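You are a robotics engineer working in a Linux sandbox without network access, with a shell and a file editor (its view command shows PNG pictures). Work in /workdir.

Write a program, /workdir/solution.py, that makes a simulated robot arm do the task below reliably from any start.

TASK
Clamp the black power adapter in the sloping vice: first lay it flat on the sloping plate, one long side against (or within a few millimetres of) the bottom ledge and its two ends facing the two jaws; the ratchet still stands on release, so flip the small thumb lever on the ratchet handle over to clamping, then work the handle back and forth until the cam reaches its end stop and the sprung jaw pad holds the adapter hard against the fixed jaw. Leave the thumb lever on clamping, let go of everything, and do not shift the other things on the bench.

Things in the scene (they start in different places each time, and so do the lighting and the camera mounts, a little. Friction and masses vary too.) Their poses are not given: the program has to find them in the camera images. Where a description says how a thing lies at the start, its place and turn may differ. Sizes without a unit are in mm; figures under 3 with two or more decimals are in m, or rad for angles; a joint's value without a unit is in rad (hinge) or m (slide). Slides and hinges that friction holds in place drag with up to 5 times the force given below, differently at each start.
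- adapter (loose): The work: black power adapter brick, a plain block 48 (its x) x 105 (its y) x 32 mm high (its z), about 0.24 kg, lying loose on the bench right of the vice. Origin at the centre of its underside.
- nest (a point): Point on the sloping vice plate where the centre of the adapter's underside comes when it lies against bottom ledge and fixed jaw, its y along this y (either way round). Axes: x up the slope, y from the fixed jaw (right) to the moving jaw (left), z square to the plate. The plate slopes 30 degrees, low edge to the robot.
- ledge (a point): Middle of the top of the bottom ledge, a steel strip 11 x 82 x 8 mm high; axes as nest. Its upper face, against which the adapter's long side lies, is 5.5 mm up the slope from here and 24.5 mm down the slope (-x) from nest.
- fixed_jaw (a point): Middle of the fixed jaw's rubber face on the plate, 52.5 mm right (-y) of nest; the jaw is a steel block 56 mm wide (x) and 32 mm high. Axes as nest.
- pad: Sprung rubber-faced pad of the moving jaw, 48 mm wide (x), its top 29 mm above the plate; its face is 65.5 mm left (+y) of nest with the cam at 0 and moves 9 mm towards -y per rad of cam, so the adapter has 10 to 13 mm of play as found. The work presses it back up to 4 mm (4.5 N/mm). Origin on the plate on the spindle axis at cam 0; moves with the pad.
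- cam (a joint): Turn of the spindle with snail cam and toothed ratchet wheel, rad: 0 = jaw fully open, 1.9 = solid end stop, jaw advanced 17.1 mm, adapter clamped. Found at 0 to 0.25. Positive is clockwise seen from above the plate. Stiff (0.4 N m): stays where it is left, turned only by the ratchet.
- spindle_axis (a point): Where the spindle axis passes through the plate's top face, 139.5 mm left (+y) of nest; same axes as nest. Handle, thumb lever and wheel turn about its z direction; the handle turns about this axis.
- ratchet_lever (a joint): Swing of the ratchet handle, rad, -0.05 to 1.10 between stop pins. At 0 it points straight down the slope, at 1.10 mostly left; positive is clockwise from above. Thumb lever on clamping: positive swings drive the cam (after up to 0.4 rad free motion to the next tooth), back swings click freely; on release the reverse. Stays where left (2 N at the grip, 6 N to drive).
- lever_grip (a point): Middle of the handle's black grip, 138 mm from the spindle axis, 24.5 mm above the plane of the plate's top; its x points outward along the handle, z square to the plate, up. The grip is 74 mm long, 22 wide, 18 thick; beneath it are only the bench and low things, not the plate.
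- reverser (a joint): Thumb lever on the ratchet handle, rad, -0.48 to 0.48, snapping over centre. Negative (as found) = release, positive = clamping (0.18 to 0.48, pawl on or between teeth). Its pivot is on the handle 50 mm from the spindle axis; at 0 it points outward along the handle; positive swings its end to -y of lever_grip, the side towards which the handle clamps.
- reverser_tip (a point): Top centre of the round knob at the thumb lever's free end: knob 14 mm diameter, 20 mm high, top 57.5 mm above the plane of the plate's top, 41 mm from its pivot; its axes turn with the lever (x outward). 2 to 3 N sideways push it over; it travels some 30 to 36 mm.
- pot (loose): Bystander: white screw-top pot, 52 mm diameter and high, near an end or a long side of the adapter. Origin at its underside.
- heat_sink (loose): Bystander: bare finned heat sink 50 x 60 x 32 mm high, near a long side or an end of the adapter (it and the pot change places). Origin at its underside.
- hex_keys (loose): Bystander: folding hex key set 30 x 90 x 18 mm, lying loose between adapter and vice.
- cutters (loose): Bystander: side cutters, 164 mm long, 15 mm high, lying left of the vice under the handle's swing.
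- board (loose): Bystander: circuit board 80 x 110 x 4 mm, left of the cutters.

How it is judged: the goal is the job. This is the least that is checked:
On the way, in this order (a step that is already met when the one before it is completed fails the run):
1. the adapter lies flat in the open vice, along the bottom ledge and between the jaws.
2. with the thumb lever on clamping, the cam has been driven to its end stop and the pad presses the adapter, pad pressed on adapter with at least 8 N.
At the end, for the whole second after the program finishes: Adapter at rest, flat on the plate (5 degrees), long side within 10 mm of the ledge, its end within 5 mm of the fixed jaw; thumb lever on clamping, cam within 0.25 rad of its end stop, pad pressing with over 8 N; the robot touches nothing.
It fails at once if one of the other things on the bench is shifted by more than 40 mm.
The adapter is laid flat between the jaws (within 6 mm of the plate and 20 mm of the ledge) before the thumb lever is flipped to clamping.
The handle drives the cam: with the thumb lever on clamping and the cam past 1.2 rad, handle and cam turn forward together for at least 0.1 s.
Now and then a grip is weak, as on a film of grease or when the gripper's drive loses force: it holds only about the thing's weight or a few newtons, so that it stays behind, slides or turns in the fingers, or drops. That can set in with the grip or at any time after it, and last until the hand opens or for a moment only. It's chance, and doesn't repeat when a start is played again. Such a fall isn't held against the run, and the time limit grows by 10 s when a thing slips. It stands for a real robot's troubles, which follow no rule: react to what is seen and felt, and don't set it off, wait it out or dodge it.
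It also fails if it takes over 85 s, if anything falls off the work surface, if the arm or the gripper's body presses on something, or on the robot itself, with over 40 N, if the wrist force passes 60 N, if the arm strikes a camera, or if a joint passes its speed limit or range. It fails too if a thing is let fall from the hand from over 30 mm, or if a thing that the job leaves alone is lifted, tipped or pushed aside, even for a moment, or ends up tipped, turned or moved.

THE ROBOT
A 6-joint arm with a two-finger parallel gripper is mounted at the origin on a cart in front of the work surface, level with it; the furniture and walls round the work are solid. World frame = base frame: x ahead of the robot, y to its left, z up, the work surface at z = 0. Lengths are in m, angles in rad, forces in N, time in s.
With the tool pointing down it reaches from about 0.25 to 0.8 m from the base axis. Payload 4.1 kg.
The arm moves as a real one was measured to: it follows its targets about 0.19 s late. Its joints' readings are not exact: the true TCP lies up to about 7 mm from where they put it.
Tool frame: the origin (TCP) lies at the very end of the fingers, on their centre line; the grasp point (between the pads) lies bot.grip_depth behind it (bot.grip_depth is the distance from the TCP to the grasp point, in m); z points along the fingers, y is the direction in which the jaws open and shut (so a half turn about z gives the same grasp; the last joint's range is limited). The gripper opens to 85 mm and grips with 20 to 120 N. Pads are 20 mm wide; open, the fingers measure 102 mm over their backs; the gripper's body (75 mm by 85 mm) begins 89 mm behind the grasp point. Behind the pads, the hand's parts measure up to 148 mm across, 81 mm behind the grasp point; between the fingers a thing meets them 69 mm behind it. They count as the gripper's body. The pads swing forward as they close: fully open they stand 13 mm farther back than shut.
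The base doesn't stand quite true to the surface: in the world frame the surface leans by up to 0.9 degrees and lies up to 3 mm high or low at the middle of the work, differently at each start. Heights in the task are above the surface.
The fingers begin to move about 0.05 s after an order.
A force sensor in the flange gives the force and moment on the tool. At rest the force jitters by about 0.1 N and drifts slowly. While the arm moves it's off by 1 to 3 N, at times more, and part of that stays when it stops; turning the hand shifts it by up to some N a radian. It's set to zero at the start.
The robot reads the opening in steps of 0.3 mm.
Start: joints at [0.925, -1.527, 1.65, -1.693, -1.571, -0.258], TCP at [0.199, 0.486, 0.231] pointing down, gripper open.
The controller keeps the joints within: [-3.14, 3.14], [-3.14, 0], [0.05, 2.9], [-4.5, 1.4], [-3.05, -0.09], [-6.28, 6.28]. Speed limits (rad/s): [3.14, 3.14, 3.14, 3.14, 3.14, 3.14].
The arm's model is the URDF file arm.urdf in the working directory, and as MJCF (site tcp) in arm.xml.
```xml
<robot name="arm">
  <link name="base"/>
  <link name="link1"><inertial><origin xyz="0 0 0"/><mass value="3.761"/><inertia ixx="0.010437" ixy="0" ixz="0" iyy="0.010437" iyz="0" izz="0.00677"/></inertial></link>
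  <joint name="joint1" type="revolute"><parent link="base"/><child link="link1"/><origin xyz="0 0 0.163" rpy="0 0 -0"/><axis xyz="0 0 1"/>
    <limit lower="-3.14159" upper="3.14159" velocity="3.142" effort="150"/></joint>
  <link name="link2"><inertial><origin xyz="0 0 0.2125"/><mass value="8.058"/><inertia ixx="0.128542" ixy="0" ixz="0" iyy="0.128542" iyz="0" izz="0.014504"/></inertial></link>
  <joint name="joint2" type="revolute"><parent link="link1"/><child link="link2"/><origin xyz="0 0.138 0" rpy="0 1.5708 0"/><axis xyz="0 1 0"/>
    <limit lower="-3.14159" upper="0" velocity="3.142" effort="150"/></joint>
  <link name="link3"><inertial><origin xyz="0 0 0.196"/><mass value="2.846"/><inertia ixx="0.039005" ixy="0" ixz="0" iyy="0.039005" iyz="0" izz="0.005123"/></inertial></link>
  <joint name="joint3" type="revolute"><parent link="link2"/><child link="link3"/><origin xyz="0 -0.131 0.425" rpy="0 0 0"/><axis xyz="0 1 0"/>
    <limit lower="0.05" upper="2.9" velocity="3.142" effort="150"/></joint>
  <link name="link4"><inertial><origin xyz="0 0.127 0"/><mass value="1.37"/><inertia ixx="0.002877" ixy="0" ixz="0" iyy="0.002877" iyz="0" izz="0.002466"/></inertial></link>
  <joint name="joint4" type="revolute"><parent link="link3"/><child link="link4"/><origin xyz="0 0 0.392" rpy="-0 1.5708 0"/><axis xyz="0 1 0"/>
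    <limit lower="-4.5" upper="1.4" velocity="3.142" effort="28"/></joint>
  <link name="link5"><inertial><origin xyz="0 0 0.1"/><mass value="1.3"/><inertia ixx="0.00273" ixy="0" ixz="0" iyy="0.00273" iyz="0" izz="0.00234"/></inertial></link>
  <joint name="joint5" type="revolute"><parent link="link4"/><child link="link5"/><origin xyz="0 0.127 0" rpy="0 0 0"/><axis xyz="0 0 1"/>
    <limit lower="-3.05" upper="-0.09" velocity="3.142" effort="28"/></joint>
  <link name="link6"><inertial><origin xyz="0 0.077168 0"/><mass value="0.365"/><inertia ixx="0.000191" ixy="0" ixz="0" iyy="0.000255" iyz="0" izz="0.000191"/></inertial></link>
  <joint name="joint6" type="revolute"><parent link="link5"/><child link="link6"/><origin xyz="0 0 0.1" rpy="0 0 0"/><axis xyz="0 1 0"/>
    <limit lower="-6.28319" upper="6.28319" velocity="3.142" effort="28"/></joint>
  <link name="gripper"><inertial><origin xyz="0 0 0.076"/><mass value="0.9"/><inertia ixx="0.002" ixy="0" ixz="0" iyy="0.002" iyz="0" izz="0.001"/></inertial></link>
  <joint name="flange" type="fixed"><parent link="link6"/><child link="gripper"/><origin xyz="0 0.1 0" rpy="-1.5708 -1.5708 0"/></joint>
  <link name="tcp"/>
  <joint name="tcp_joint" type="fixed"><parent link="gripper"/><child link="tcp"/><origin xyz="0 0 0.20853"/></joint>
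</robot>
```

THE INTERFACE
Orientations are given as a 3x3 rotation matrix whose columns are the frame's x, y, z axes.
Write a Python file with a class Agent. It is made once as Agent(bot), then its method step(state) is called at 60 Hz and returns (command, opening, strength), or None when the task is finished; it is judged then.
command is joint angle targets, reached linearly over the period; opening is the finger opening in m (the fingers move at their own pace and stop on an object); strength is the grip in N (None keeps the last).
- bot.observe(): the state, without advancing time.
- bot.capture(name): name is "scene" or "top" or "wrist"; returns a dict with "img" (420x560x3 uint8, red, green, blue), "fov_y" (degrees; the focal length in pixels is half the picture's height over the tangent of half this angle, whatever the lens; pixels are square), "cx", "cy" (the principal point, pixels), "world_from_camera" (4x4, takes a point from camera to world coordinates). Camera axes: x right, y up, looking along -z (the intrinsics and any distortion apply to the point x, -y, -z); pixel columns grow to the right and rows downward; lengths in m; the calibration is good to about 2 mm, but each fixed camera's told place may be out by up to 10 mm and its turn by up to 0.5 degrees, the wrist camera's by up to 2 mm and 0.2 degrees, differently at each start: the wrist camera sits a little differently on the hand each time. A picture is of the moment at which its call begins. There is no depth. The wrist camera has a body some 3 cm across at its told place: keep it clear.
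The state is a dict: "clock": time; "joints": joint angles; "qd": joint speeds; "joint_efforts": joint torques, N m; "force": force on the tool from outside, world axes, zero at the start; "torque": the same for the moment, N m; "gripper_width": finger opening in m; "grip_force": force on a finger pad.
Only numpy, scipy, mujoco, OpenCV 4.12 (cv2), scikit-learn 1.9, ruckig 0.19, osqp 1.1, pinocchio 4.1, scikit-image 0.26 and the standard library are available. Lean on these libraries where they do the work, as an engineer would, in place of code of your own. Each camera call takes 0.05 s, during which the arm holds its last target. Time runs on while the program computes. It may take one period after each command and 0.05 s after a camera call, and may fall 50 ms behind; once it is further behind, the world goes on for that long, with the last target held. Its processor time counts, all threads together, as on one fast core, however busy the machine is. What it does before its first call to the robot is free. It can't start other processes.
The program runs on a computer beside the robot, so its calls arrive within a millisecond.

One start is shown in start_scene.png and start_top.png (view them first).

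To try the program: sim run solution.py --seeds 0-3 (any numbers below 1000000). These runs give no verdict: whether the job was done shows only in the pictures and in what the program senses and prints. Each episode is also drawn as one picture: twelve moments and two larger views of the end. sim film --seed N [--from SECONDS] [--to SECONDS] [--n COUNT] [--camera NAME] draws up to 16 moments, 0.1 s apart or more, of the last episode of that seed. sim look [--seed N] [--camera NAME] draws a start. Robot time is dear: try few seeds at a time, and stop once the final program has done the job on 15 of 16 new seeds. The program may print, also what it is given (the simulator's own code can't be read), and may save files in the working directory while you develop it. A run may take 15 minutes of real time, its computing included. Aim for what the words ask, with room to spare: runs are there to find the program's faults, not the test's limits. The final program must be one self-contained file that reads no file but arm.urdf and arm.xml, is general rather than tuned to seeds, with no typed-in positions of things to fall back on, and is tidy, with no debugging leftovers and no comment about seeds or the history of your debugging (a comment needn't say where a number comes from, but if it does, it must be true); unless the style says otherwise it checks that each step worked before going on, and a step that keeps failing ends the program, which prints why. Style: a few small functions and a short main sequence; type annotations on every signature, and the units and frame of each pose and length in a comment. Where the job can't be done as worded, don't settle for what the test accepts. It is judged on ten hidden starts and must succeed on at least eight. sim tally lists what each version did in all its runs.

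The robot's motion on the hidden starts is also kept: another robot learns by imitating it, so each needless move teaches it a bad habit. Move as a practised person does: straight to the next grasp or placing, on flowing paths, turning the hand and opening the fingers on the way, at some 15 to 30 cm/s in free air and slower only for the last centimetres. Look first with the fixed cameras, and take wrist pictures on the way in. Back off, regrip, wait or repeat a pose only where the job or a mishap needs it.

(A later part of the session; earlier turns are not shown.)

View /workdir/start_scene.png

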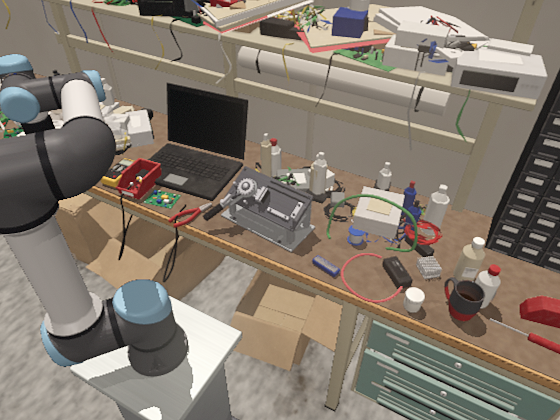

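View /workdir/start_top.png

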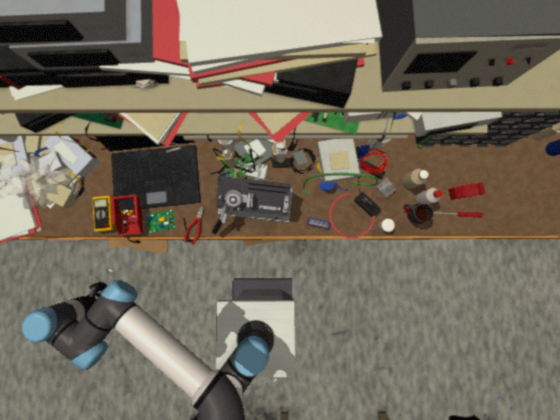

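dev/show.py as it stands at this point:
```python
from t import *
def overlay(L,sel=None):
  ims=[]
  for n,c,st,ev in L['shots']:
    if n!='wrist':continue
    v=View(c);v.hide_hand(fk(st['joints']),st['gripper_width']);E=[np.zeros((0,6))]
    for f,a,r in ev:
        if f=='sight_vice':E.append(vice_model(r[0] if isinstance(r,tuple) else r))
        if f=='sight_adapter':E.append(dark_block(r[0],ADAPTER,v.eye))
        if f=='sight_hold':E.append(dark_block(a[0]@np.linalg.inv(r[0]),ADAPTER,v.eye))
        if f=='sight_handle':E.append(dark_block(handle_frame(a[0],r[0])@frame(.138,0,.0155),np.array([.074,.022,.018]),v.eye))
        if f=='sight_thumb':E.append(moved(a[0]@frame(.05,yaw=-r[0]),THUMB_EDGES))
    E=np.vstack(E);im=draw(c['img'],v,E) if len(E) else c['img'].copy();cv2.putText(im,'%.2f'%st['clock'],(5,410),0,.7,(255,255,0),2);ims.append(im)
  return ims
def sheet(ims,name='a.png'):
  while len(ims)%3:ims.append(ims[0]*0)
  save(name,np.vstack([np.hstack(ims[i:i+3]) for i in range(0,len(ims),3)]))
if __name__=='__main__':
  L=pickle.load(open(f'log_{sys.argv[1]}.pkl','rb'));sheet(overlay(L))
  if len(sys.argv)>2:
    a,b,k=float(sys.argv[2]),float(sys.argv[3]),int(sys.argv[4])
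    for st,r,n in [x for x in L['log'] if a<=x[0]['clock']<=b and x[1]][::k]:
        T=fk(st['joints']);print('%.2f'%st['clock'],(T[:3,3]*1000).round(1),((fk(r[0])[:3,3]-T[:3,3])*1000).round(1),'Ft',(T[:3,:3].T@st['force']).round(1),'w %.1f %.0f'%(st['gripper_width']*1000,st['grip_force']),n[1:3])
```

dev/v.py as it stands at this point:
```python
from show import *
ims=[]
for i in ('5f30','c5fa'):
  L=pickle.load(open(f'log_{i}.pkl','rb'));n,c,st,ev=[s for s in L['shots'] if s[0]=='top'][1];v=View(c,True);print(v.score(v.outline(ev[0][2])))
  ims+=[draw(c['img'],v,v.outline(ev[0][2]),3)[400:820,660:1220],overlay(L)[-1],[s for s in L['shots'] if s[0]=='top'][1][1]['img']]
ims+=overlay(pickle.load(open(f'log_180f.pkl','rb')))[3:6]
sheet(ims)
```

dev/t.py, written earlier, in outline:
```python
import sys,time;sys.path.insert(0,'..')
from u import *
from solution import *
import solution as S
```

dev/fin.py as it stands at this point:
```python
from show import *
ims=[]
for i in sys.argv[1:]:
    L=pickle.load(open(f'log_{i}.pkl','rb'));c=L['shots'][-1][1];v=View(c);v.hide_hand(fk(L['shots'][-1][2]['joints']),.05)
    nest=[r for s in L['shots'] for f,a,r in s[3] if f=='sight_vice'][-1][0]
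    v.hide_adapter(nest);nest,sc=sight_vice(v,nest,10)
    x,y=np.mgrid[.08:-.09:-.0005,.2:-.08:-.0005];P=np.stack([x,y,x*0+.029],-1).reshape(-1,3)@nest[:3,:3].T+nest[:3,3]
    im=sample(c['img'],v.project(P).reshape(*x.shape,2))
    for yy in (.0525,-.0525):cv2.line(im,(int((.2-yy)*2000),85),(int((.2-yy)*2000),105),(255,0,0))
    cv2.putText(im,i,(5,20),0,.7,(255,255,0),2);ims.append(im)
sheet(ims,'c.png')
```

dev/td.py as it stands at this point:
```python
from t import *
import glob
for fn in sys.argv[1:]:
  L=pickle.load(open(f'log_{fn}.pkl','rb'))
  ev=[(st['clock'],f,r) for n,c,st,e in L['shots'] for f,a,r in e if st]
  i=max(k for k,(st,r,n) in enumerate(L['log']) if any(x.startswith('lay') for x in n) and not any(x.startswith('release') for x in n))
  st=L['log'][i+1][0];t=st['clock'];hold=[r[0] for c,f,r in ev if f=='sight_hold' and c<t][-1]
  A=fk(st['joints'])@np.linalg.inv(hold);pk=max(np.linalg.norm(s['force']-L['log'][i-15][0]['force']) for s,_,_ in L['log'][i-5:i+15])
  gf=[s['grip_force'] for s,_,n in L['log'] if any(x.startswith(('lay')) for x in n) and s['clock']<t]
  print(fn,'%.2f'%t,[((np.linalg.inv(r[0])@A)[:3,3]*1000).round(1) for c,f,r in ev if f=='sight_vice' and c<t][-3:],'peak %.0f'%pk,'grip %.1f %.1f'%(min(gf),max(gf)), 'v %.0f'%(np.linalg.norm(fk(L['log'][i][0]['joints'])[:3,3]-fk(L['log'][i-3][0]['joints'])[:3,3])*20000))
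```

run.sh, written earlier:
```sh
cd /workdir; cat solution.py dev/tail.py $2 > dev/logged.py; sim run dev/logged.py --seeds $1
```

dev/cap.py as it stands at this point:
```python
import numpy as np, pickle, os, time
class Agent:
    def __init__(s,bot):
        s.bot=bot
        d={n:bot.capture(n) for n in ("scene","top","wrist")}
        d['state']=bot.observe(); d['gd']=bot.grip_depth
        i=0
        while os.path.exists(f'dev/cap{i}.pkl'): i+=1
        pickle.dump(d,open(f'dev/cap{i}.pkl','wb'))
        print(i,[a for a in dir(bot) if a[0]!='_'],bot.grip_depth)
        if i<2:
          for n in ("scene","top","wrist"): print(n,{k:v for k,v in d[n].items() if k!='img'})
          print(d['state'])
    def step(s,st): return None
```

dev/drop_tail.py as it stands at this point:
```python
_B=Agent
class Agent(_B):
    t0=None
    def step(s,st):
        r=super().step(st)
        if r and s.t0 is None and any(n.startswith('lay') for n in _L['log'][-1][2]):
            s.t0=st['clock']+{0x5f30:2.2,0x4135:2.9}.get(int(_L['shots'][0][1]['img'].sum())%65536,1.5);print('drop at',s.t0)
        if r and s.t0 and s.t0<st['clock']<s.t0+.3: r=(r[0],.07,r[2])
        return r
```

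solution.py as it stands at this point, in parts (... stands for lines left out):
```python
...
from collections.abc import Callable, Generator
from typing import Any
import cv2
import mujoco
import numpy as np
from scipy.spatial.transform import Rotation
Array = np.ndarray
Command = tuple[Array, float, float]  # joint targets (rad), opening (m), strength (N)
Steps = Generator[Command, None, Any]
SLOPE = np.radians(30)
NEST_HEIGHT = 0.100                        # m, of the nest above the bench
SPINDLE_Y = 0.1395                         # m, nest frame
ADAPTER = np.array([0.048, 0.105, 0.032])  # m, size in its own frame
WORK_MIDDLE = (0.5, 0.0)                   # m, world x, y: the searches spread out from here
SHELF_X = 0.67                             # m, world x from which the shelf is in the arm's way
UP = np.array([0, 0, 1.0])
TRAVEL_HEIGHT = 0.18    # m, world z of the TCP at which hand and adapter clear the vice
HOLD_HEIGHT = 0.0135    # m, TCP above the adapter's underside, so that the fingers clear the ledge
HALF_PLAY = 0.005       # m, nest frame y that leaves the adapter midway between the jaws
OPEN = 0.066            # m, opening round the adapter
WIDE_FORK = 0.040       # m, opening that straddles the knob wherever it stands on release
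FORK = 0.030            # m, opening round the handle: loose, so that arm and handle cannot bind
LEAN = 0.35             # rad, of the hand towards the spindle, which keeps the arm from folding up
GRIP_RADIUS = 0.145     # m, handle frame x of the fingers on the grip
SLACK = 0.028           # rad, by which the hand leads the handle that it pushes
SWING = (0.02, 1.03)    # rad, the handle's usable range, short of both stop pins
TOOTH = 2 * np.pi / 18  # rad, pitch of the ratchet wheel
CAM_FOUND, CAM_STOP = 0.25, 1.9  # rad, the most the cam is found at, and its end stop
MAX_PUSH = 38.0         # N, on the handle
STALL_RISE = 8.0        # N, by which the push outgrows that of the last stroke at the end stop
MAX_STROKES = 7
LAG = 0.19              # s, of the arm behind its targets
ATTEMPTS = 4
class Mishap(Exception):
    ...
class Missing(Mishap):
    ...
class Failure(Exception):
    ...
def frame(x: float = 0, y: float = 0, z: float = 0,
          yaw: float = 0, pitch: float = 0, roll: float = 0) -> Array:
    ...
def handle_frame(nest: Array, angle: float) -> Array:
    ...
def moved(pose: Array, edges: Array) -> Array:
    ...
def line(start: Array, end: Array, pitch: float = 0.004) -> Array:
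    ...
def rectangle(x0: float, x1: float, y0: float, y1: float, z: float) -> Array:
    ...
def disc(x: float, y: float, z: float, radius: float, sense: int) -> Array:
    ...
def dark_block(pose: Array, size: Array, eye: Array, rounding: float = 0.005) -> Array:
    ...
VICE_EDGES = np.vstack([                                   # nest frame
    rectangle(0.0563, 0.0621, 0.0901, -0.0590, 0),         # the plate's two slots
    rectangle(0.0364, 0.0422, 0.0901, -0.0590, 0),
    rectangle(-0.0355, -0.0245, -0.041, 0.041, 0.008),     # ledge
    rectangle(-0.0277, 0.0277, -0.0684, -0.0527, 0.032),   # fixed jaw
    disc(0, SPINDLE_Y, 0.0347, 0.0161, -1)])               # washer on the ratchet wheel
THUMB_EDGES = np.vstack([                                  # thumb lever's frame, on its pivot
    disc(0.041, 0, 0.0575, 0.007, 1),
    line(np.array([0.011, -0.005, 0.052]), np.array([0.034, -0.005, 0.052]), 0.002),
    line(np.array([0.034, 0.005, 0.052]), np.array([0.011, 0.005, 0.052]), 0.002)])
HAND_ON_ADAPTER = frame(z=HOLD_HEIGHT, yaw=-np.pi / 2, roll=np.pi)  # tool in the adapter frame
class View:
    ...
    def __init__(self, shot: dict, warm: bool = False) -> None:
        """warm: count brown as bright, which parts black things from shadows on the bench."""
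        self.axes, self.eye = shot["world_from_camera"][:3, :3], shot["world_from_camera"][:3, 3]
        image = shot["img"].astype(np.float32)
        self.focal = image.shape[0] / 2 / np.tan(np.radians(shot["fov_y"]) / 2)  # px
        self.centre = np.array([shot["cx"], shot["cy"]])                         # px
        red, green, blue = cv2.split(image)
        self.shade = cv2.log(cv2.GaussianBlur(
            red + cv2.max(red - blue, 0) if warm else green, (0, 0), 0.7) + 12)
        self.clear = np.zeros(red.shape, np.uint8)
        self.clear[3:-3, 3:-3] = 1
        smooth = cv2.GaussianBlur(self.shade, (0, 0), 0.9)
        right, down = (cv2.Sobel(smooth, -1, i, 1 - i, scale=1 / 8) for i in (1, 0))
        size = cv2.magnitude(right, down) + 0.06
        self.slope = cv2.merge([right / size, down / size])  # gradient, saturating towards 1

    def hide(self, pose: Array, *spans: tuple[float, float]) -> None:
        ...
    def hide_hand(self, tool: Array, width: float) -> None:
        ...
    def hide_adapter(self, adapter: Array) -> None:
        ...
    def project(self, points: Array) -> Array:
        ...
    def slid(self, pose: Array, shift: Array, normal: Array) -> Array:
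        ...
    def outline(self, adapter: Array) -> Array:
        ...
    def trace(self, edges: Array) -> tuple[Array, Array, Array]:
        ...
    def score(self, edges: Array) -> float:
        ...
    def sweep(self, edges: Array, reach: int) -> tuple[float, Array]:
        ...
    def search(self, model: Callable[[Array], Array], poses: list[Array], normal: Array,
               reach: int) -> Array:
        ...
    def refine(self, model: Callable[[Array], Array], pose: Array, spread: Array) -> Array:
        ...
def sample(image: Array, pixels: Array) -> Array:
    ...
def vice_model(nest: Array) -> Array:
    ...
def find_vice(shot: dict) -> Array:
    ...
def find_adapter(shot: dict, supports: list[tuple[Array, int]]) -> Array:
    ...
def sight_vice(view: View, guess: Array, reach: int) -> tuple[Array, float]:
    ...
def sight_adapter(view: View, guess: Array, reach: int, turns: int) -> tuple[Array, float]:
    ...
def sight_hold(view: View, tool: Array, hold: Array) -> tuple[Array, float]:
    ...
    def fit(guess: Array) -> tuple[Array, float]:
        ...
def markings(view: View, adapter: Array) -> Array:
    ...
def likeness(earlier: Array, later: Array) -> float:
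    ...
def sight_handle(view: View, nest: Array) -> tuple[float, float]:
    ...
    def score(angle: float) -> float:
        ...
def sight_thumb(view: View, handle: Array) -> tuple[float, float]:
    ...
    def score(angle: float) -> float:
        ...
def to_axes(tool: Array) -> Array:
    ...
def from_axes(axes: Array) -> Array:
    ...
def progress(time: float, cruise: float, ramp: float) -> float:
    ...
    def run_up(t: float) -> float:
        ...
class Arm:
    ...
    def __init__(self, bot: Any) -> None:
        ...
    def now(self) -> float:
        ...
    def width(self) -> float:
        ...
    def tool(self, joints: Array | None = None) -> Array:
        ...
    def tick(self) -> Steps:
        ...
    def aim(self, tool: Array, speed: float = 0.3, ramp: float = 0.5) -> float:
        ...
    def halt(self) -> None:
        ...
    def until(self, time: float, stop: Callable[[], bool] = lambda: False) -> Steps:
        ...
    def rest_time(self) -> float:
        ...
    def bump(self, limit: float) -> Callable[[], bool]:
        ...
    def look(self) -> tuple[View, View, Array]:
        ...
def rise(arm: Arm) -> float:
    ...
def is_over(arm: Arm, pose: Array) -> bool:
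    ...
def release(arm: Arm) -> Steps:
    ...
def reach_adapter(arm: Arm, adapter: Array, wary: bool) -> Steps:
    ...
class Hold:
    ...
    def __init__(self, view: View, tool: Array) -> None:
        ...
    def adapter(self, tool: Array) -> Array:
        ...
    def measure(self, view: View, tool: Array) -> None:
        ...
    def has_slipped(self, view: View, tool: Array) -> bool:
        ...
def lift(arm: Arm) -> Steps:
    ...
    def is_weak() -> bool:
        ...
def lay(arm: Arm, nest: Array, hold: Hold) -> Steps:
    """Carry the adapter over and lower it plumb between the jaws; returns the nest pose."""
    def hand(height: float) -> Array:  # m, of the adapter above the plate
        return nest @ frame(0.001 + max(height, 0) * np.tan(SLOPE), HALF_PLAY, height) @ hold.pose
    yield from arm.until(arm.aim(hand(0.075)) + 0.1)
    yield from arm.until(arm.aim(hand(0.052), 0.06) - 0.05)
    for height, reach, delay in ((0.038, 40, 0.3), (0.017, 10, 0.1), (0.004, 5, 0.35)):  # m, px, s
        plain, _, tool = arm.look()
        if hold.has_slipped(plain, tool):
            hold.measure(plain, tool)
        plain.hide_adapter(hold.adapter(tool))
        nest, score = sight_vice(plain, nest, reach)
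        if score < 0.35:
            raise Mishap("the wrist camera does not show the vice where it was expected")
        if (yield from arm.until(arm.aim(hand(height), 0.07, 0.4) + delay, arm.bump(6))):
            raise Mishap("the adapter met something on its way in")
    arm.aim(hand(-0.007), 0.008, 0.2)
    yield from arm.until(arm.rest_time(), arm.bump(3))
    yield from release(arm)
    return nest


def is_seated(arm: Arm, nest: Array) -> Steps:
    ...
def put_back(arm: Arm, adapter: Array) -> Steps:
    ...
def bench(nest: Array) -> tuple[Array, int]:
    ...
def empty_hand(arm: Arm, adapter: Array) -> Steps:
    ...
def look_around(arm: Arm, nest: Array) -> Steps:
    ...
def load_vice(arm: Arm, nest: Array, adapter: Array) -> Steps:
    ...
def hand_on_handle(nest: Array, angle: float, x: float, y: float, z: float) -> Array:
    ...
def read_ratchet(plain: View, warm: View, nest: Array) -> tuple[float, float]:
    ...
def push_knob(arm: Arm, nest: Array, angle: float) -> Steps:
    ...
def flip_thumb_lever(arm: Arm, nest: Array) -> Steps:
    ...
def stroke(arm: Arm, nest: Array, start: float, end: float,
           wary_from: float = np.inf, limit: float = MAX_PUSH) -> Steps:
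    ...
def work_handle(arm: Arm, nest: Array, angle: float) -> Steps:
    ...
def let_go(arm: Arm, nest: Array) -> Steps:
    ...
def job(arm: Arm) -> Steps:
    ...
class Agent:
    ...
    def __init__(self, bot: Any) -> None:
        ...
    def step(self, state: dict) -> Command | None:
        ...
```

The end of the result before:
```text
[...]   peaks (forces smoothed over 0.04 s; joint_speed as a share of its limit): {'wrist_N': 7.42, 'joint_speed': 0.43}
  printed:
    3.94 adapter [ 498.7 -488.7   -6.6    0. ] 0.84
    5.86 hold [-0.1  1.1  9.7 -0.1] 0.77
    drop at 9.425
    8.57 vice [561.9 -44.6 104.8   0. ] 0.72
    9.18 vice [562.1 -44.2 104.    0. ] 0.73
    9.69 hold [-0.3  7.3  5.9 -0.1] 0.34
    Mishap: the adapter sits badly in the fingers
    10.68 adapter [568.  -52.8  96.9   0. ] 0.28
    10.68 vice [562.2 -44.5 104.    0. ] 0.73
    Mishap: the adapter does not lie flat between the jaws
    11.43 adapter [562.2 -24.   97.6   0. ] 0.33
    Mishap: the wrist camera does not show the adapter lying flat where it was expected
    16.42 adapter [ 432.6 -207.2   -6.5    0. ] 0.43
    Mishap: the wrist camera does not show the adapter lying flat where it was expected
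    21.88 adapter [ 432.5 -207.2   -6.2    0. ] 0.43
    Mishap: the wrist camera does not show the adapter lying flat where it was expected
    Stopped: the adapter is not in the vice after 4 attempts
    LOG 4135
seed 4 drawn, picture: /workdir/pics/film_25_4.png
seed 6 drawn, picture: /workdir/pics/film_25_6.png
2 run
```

```bash
cd /workdir/dev; cat > v.py <<'E'
from show import *
ims=[]
for i in ('5f30','4135'):
  L=pickle.load(open(f'log_{i}.pkl','rb'));n,c,st,ev=[s for s in L['shots'] if s[0]=='top'][1];v=View(c,True);print(v.score(v.outline(ev[0][2])))
  ims+=overlay(L)[-6:-1]+[draw(c['img'],v,v.outline(ev[0][2]),3)[400:820,600:1160]]
sheet(ims)
E
python v.py
```

View /workdir/dev/a.png

```text
0.5918984121927203
0.6476637278460972
```

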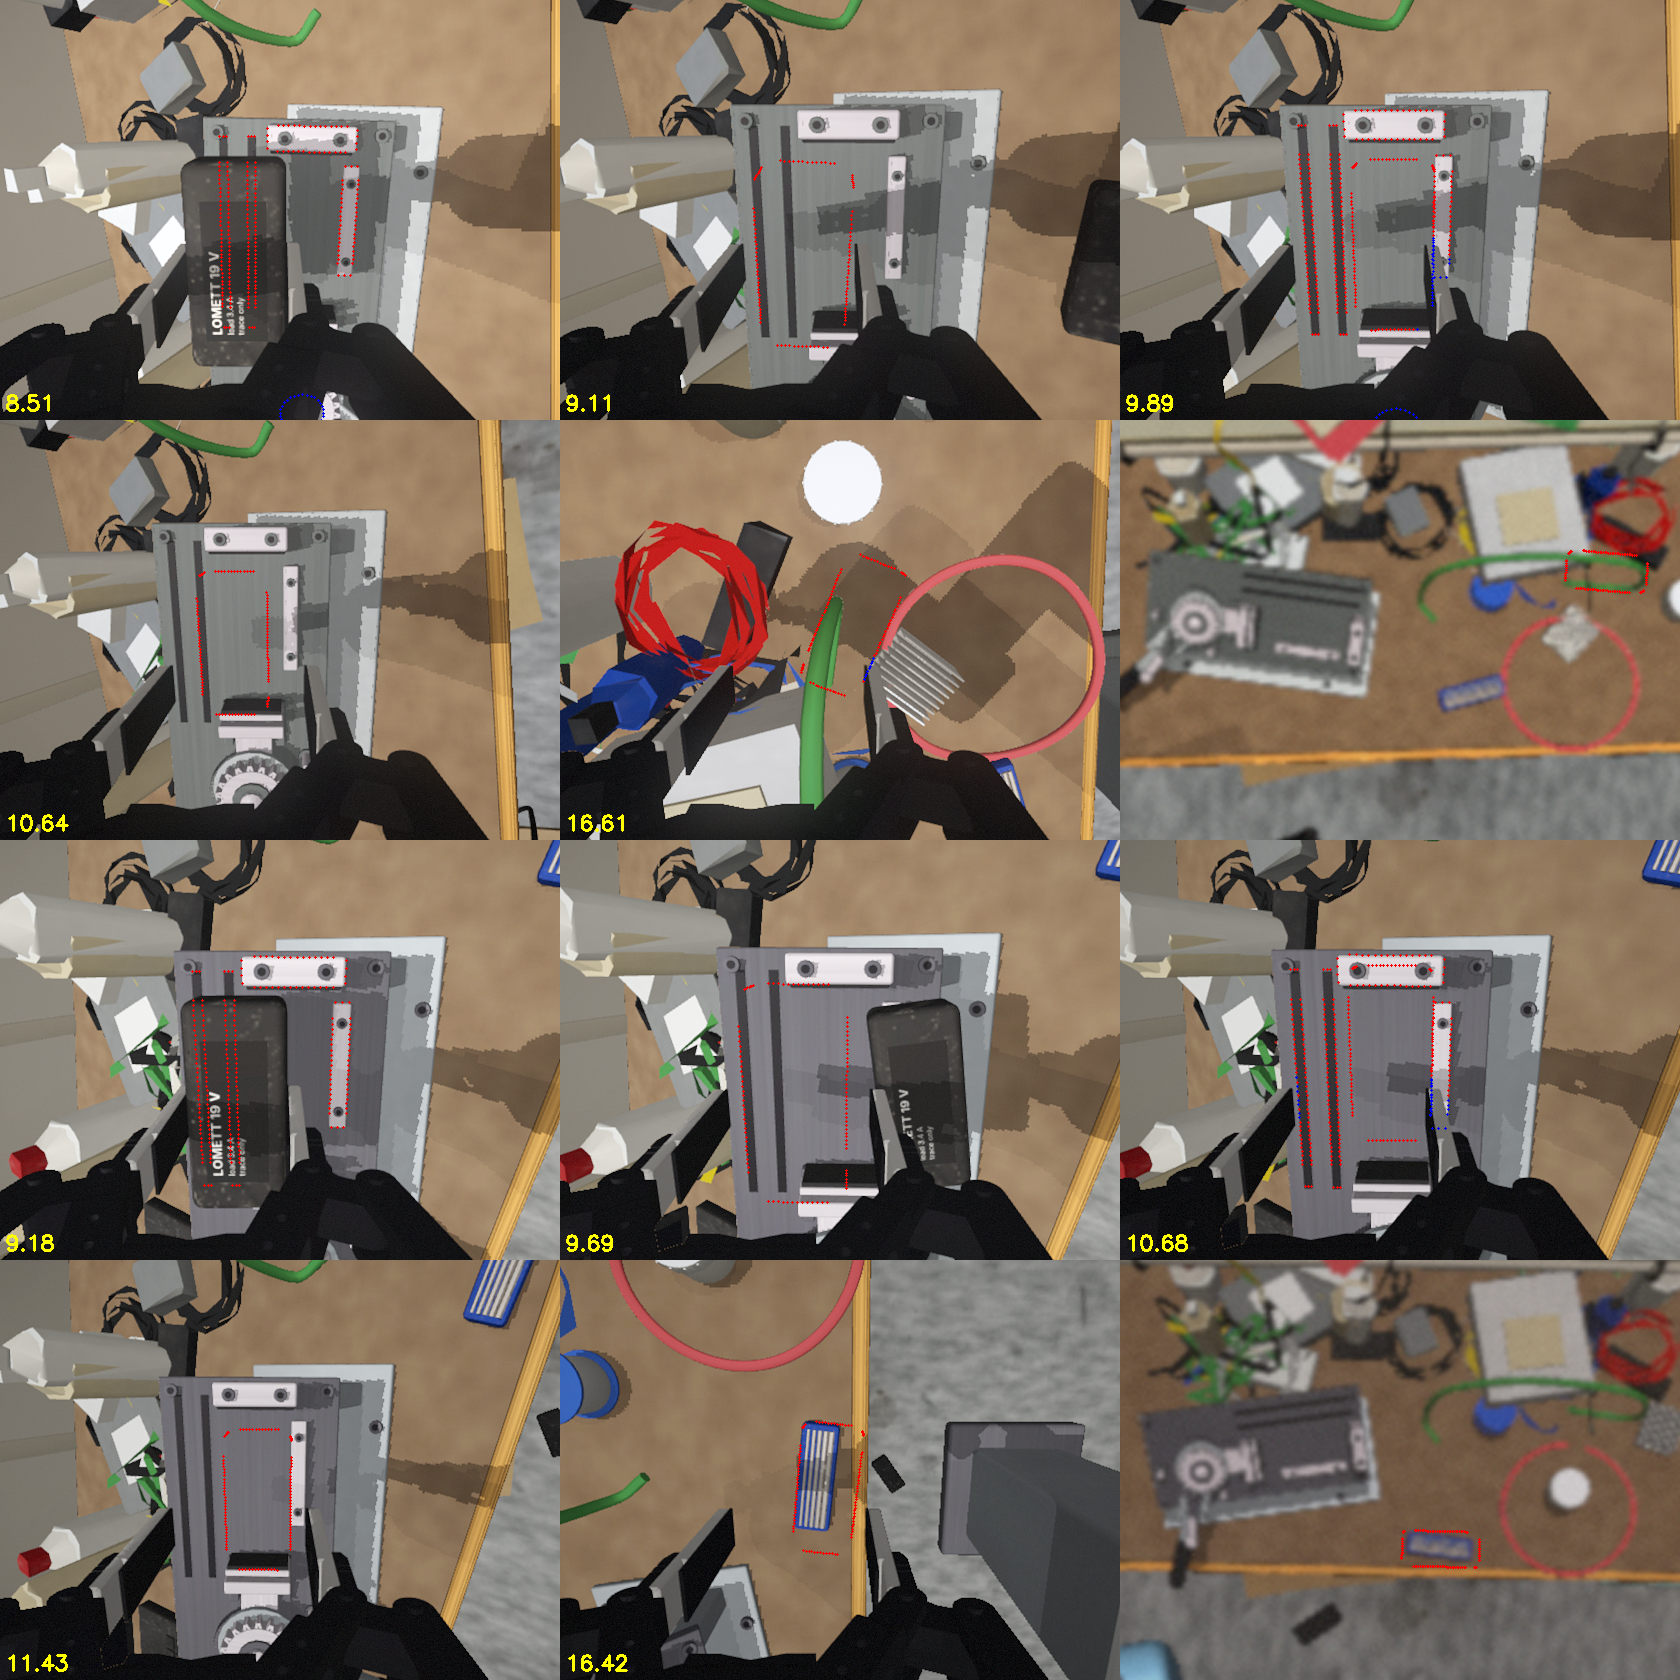

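```bash
cd /workdir; python - <<'E'
s=open('solution.py').read()
def rep(a,b):
    global s
    assert a in s,a
    s=s.replace(a,b)
rep('''        self.shade = cv2.log(cv2.GaussianBlur(
            red + cv2.max(red - blue, 0) if warm else green, (0, 0), 0.7) + 12)
''','''        light = np.maximum.reduce([2 * red - blue, green, blue]) if warm else green
        self.shade = cv2.log(cv2.GaussianBlur(light, (0, 0), 0.7) + 12)
''')
rep("warm: count brown as bright, which parts black things from shadows on the bench.","warm: count colours, brown most, as bright, to part black things from shadows.")
rep('''        return nest @ frame(0.001 + max(height, 0) * np.tan(SLOPE), HALF_PLAY, height) @ hold.pose''','''        up_slope = 0.001 + 0.2 * max(height, 0)
        return nest @ frame(up_slope, HALF_PLAY, height) @ hold.pose''')
rep("lower it plumb between the jaws","lower it between the jaws")
open('solution.py','w').write(s)
E
cd dev; cat > v.py <<'E'
from t import *
import glob
shots=[pickle.load(open(f'cap{i}.pkl','rb'))['top'] for i in range(8)]
for c in shots:
    n=find_vice(c);a=find_adapter(c,[bench(n)]);v=View(c,True);sc=v.score(v.outline(a));v.hide(frame(),(SHELF_X,1.5),(-1,1),(0,0));v.hide(a,(-.04,.04),(-.07,.07),(0,.03))
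    p=bench(n)[0];b=v.search(v.outline,[p@frame(yaw=i*np.pi/24) for i in range(24)],UP,65)
    print(a[:2,3],round(sc,2),'next',b[:2,3],round(v.score(v.outline(b)),2))
E
python v.py; cd ..; sed -i 's/{0x5f30:2.2,0x4135:2.9}/{0x5f30:2.6,0x4135:2.9}/; s/(r\[0\],.07,r\[2\])/(r[0],.054,r[2])/' dev/drop_tail.py; bash dev/run.sh 4,6 dev/drop_tail.py | grep -v stroke
```

```text
[ 0.4637 -0.5116] 0.82 next [ 0.6384 -0.4692] 0.48
[ 0.4942 -0.4824] 0.8 next [ 0.4605 -0.6255] 0.28
[ 0.5042 -0.4282] 0.8 next [ 0.7066 -0.5585] 0.28
[ 0.5083 -0.4069] 0.79 next [ 0.4383 -0.6668] 0.07
[ 0.5545 -0.4038] 0.78 next [ 0.4756 -0.3625] 0.47
[ 0.5067 -0.4994] 0.76 next [ 0.4412 -0.2279] 0.61
[ 0.4969 -0.4843] 0.81 next [ 0.6386 -0.4768] 0.49
[ 0.5115 -0.4399] 0.8 next [ 0.6297 -0.3196] 0.37
seed 4: ran (15.11 s, 0.28 s of it while the program computed)
  peaks (forces smoothed over 0.04 s; joint_speed as a share of its limit): {'wrist_N': 7.21, 'joint_speed': 0.4}
  printed:
    3.90 adapter [ 506.1 -485.7   -5.4    0. ] 0.81
    5.80 hold [-0.6  0.5 11.3 -0.2] 0.72
    drop at 9.0667
    8.47 vice [569.9 -48.3 101.    0. ] 0.64
    9.07 vice [570.  -48.5 101.2   0. ] 0.68
    Mishap: the adapter met something on its way in
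    10.20 adapter [567.3 -37.5 109.2   0. ] 0.29
    10.20 vice [569.9 -48.4 101.4   0. ] 0.74
    Mishap: the adapter does not lie flat between the jaws
    10.97 adapter [582.1 -34.  107.2   0. ] 0.28
    Mishap: the wrist camera does not show the adapter lying flat where it was expected
    Stopped: the top camera does not show the adapter lying flat
    LOG 5f30
seed 6: ran (24.93 s, 0.08 s of it while the program computed)
  peaks (forces smoothed over 0.04 s; joint_speed as a share of its limit): {'wrist_N': 20.68, 'joint_speed': 0.44}
  printed:
    3.93 adapter [ 498.7 -488.7   -6.5    0. ] 0.84
    5.87 hold [-0.1  1.1  9.7 -0.2] 0.77
    drop at 9.4333
    8.50 vice [563.2 -43.9 101.3   0. ] 0.53
    9.10 vice [562.1 -44.3 103.8   0. ] 0.72
    9.53 hold [ 2.4  1.3 12.  -0.1] 0.55
    9.53 vice [562.1 -44.4 103.9   0. ] 0.71
    Mishap: the adapter met something on its way in
    10.53 adapter [563.  -38.4 100.4   0. ] 0.62
    10.53 vice [562.3 -44.3 103.7   0. ] 0.74
    11.65 vice [562.7 -41.7 100.3   0. ] 0.50
    11.65 handle 0.39 0.67
    11.65 thumb -0.18 0.54
    14.25 handle 0.37 0.58
    14.25 thumb 0.18 0.51
    Done: the adapter is seated and the cam has stalled on its end stop
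    LOG 4135
seed 4 drawn, picture: /workdir/pics/film_27_4.png
seed 6 drawn, picture: /workdir/pics/film_27_6.png
2 run
```

```bash
cd /workdir; bash dev/run.sh 8-15 dev/inspect_tail.py > dev/out.txt; grep -v -e 'stroke \[ 1.06' -e printed -e drawn dev/out.txt | cut -c1-150 | sed 's/(forces.*limit)//'; cd dev; ids=$(awk '/LOG/{print $2}' out.txt); python fin.py $ids; python td.py $ids; cat > sp.py <<'E'
from t import *
im=np.full((1000,1800,3),255,np.uint8)
for k,i in enumerate(sys.argv[1:3]):
  L=pickle.load(open(f'log_{i}.pkl','rb'))['log'];t=np.array([s['clock'] for s,_,_ in L]);P=np.array([fk(s['joints'])[:3,3] for s,_,_ in L]);v=np.linalg.norm(np.diff(P,axis=0),axis=1)/np.diff(t);y0=480+500*k
  for g in range(5):cv2.line(im,(0,y0-g*100),(1800,y0-g*100),(210,210,210))
  for g in range(30):cv2.putText(im,str(g),(g*65,y0+15),0,.4,(0,0,0))
  for y,c in((v,(255,0,0)),(P[1:,2],(0,0,255))):cv2.polylines(im,[np.c_[t[1:]*65,y0-y*1000].astype(np.int32)],False,c)
save('b.png',im)
E
python sp.py $ids
```

View /workdir/dev/c.png

View /workdir/dev/b.png

```text
seed 8: ran (27.91 s, 0.11 s of it while the program computed)
  peaks : {'wrist_N': 25.13, 'joint_speed': 0.55}
    3.98 adapter [ 474.5 -504.3  -10.3    0. ] 0.82
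    5.92 hold [-1.3  0.4  8.2 -0.2] 0.67
    8.47 vice [542.4 -89.7 101.    0. ] 0.51
    9.07 vice [542.1 -90.2 101.    0. ] 0.70
    9.54 vice [542.1 -90.4 101.    0. ] 0.68
    11.94 adapter [542.6 -87.9  99.5   0. ] 0.63
    11.94 vice [542.  -90.4 101.7   0. ] 0.66
    13.06 vice [541.7 -88.1  99.2   0. ] 0.45
    13.06 handle 0.545 0.71
    13.06 thumb -0.16 0.63
    15.68 handle 0.53 0.66
    15.68 thumb 0.28 0.65
    17.18 stroke [ 0.53 -0.01] 5.759487954201177 at 0.04
    18.36 stroke [-0.01  1.06  1.64 38.  ] 8.900819420814514 at 1.01
    20.96 stroke [-0.01  1.06  0.94 16.9 ] 8.526817560195923 at 1.03
    23.99 stroke [-0.01  1.06  0.25 16.53] None at 0.74
    Done: the adapter is seated and the cam has stalled on its end stop
    LOG 483e
seed 9: ran (27.17 s, 0.09 s of it while the program computed)
  peaks : {'wrist_N': 18.91, 'joint_speed': 0.53}
    3.66 adapter [ 493.3 -412.6   -7.4    0. ] 0.77
    5.58 hold [ 0.3 -0.  10.2 -0. ] 0.73
    7.83 vice [582.8 -97.  101.1   0. ] 0.59
    8.43 vice [582.9 -97.3  99.4   0. ] 0.68
    8.91 vice [583.3 -97.   99.1   0. ] 0.67
    11.18 adapter [582.6 -94.4  98.6   0. ] 0.56
    11.18 vice [583.1 -96.9  99.7   0. ] 0.69
    12.29 vice [583.4 -95.4  98.2   0. ] 0.41
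    12.29 handle 0.565 0.69
    12.29 thumb -0.26 0.56
    14.89 handle 0.555 0.61
    14.89 thumb 0.18 0.54
    16.43 stroke [ 0.56 -0.01] 4.19409776237444 at 0.03
    17.61 stroke [-0.01  1.06  1.64 38.  ] 7.745541705808137 at 1.01
    20.21 stroke [-0.01  1.06  0.94 15.75] 7.365104038326535 at 1.03
    23.26 stroke [-0.01  1.06  0.25 15.37] None at 0.74
    Done: the adapter is seated and the cam has stalled on its end stop
    LOG d94c
seed 10: ran (27.38 s, 0.15 s of it while the program computed)
  peaks : {'wrist_N': 22.66, 'joint_speed': 0.52}
    3.77 adapter [ 468.7 -452.1   -9.2    0. ] 0.82
    5.68 hold [-1.9  0.4 11.2 -0.1] 0.73
    8.15 vice [573.2 -84.2 101.7   0. ] 0.61
    8.75 vice [573.6 -84.4 101.    0. ] 0.70
    9.23 vice [573.4 -84.3 101.4   0. ] 0.70
    11.48 adapter [574.3 -81.9  99.7   0. ] 0.63
    11.48 vice [573.3 -84.1 101.7   0. ] 0.75
    12.60 vice [571.6 -82.5 102.    0. ] 0.45
    12.60 handle 0.34 0.64
    12.60 thumb -0.2 0.63
    15.25 handle 0.33 0.67
    15.25 thumb 0.22 0.41
    16.60 stroke [ 0.33 -0.01] 5.494326800107956 at 0.03
    17.78 stroke [-0.01  1.06  1.64 38.  ] 8.579227924346924 at 1.01
    20.38 stroke [-0.01  1.06  0.94 16.58] 8.243789970874786 at 1.03
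    23.42 stroke [-0.01  1.06  0.25 16.24] None at 0.74
    Done: the adapter is seated and the cam has stalled on its end stop
    LOG 1747
seed 11: ran (28.48 s, 0.1 s of it while the program computed)
  peaks : {'wrist_N': 21.53, 'joint_speed': 0.43}
    3.48 adapter [ 480.8 -354.2  -15.6    0. ] 0.75
    5.45 hold [-0.1 -0.5  6.5  0.1] 0.49
    7.63 vice [528.9 -63.2 100.9   0. ] 0.51
    8.23 vice [530.9 -64.1  96.4   0. ] 0.73
    8.77 vice [530.5 -64.4  96.7   0. ] 0.72
    11.05 adapter [531.4 -61.1  95.5   0. ] 0.60
    11.05 vice [529.5 -65.   98.6   0. ] 0.70
    12.17 vice [529.5 -65.   96.5   0. ] 0.29
    12.17 handle 0.3 0.58
    12.17 thumb -0.26 0.46
    14.85 handle 0.28 0.69
    14.85 thumb 0.2 0.32
    16.53 stroke [ 0.28  1.06  1.93 38.  ] 5.8221977145876735 at 1.01
    18.90 stroke [-0.01  1.06  1.23 13.82] 6.202825752552599 at 1.01
    22.20 stroke [-0.01  1.06  0.53 14.2 ] 6.650140596320853 at 1.03
    24.65 stroke [-0.01  1.06 -0.16 14.65] None at 0.40
    Done: the adapter is seated and the cam has stalled on its end stop
    LOG b8c0
seed 12: stopped at 13.45 s: the force at the wrist passed 60 N (13.45 s, 0.09 s of it while the program computed)
  peaks : {'wrist_N': 60.12, 'joint_speed': 0.47}
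    3.46 adapter [ 542.2 -330.3   -4.5    0. ] 0.84
    5.36 hold [-0.8  0.5 10.5 -0. ] 0.72
    7.67 vice [548.8   0.4 101.7   0. ] 0.72
    8.28 vice [548.    0.4 102.9   0. ] 0.73
    8.72 vice [548.    0.5 103.    0. ] 0.75
    11.18 adapter [548.9   5.2 100.4   0. ] 0.60
    11.18 vice [548.    0.4 103.1   0. ] 0.76
    12.29 vice [550.3   2.6  98.1   0. ] 0.46
    12.29 handle 0.735 0.32
    12.29 thumb -0.4 0.26
    Mishap: the fingers caught on the ratchet
    LOG 2592
seed 13: ran (27.55 s, 0.1 s of it while the program computed)
  peaks : {'wrist_N': 26.82, 'joint_speed': 0.51}
    3.63 adapter [ 444.  -413.8   -8.2    0. ] 0.79
    5.55 hold [ 0.6  0.  10.8  0.1] 0.71
    8.15 vice [569.5  -8.2 101.6   0. ] 0.65
    8.75 vice [570.1  -7.9 100.6   0. ] 0.68
    9.23 vice [570.   -8.  100.8   0. ] 0.68
    11.63 adapter [571.   -3.2  99.2   0. ] 0.57
    11.63 vice [570.   -7.7 100.9   0. ] 0.70
    12.75 vice [571.1  -6.9  98.4   0. ] 0.45
    12.75 handle 0.39 0.62
    12.75 thumb -0.34 0.51
    15.40 handle 0.385 0.62
    15.40 thumb 0.4 0.46
    16.80 stroke [ 0.39 -0.01] 6.994168289238587 at 0.03
    17.98 stroke [-0.01  1.06  1.64 38.  ] 10.2502382802777 at 1.01
    20.58 stroke [-0.01  1.06  0.94 18.25] 9.89345730515197 at 1.03
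    23.63 stroke [-0.01  1.06  0.25 17.89] None at 0.75
    Done: the adapter is seated and the cam has stalled on its end stop
    LOG 2d53
seed 14: ran (27.92 s, 0.11 s of it while the program computed)
  peaks : {'wrist_N': 22.09, 'joint_speed': 0.58}
    3.84 adapter [ 560.  -442.2   -5.5    0. ] 0.75
    5.74 hold [-0.2  0.5 10.9  0.1] 0.63
    8.19 hold [-0.1  0.6 14.3 -0.1] 0.67
    8.19 vice [519.1 -67.5 100.3   0. ] 0.66
    8.79 vice [518.5 -67.7 101.5   0. ] 0.64
    9.24 vice [518.4 -67.9 101.6   0. ] 0.64
    11.69 adapter [517.7 -63.1  99.8   0. ] 0.54
    11.69 vice [518.4 -67.7 101.6   0. ] 0.68
    12.81 vice [518.8 -66.   97.4   0. ] 0.43
    12.81 handle 0.86 0.77
    12.81 thumb -0.3 0.44
    15.44 handle 0.85 0.63
    15.44 thumb 0.18 0.38
    17.19 stroke [ 0.85 -0.01] 6.9332217739429325 at 0.04
    18.38 stroke [-0.01  1.06  1.64 38.  ] 10.164255201816559 at 1.01
    20.98 stroke [-0.01  1.06  0.94 18.16] 9.721119403839111 at 1.03
    24.01 stroke [-0.01  1.06  0.25 17.72] None at 0.74
    Done: the adapter is seated and the cam has stalled on its end stop
    LOG 8aa2
seed 15: ran (26.97 s, 0.11 s of it while the program computed)
  peaks : {'wrist_N': 29.4, 'joint_speed': 0.54}
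    3.46 adapter [ 477.9 -348.6  -18.9    0. ] 0.67
    5.44 hold [-2.1  1.1  4.5 -0.1] 0.69
    7.71 vice [557.1 -41.7  98.4   0. ] 0.52
    8.31 vice [555.7 -45.5 100.2   0. ] 0.66
    8.74 vice [555.7 -45.7 100.6   0. ] 0.65
    10.94 adapter [555.5 -43.   99.6   0. ] 0.62
    10.94 vice [554.8 -45.4 102.8   0. ] 0.64
    12.06 vice [554.8 -42.6 101.    0. ] 0.28
    12.06 handle 0.685 0.62
    12.06 thumb -0.16 0.43
    14.64 handle 0.665 0.53
    14.64 thumb 0.16 0.57
    16.26 stroke [ 0.67 -0.01] 6.787496305187233 at 0.03
    17.44 stroke [-0.01  1.06  1.64 38.  ] 9.851149320602417 at 1.02
    20.04 stroke [-0.01  1.06  0.94 17.85] 9.551459848880768 at 1.03
    23.06 stroke [-0.01  1.06  0.25 17.55] None at 0.73
    Done: the adapter is seated and the cam has stalled on its end stop
    LOG 2241
8 run
483e 11.21 [array([ 0.9,  4.4, -1.6]), array([ 1.2,  4.9, -1.7]), array([ 1.1,  5.1, -1.7])] peak 22 grip 28.7 29.1 v 8
d94c 10.46 [array([ 0.6,  5. , -2.7]), array([ 1.4,  5.3, -1.3]), array([ 1.2,  5. , -0.8])] peak 8 grip 28.3 28.6 v 7
1747 10.78 [array([ 1.2,  5. , -1.3]), array([ 1.1,  5.1, -0.4]), array([ 1.1,  5. , -0.9])] peak 7 grip 28.3 28.6 v 8
b8c0 10.32 [array([ 0.8,  4.1, -5.3]), array([ 1.2,  4.7, -0.3]), array([ 1.2,  5. , -0.8])] peak 34 grip 28.0 29.0 v 8
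2592 10.46 [array([ 1. ,  5. , -0.7]), array([ 1.1,  5.1, -2.2]), array([ 1. ,  5. , -2.3])] peak 24 grip 28.3 28.6 v 8
2d53 10.92 [array([ 1.1,  5.3, -2.8]), array([ 1.1,  4.9, -1.6]), array([ 1.1,  5. , -1.9])] peak 20 grip 27.4 27.7 v 7
8aa2 10.99 [array([ 1. ,  4.8, -0.9]), array([ 1. ,  4.9, -2.3]), array([ 1. ,  5.1, -2.4])] peak 7 grip 27.1 28.8 v 7
2241 10.21 [array([0.9, 1.2, 2.6]), array([1.3, 4.9, 0.2]), array([ 1.1,  5.1, -0.2])] peak 26 grip 26.8 27.5 v 8
```

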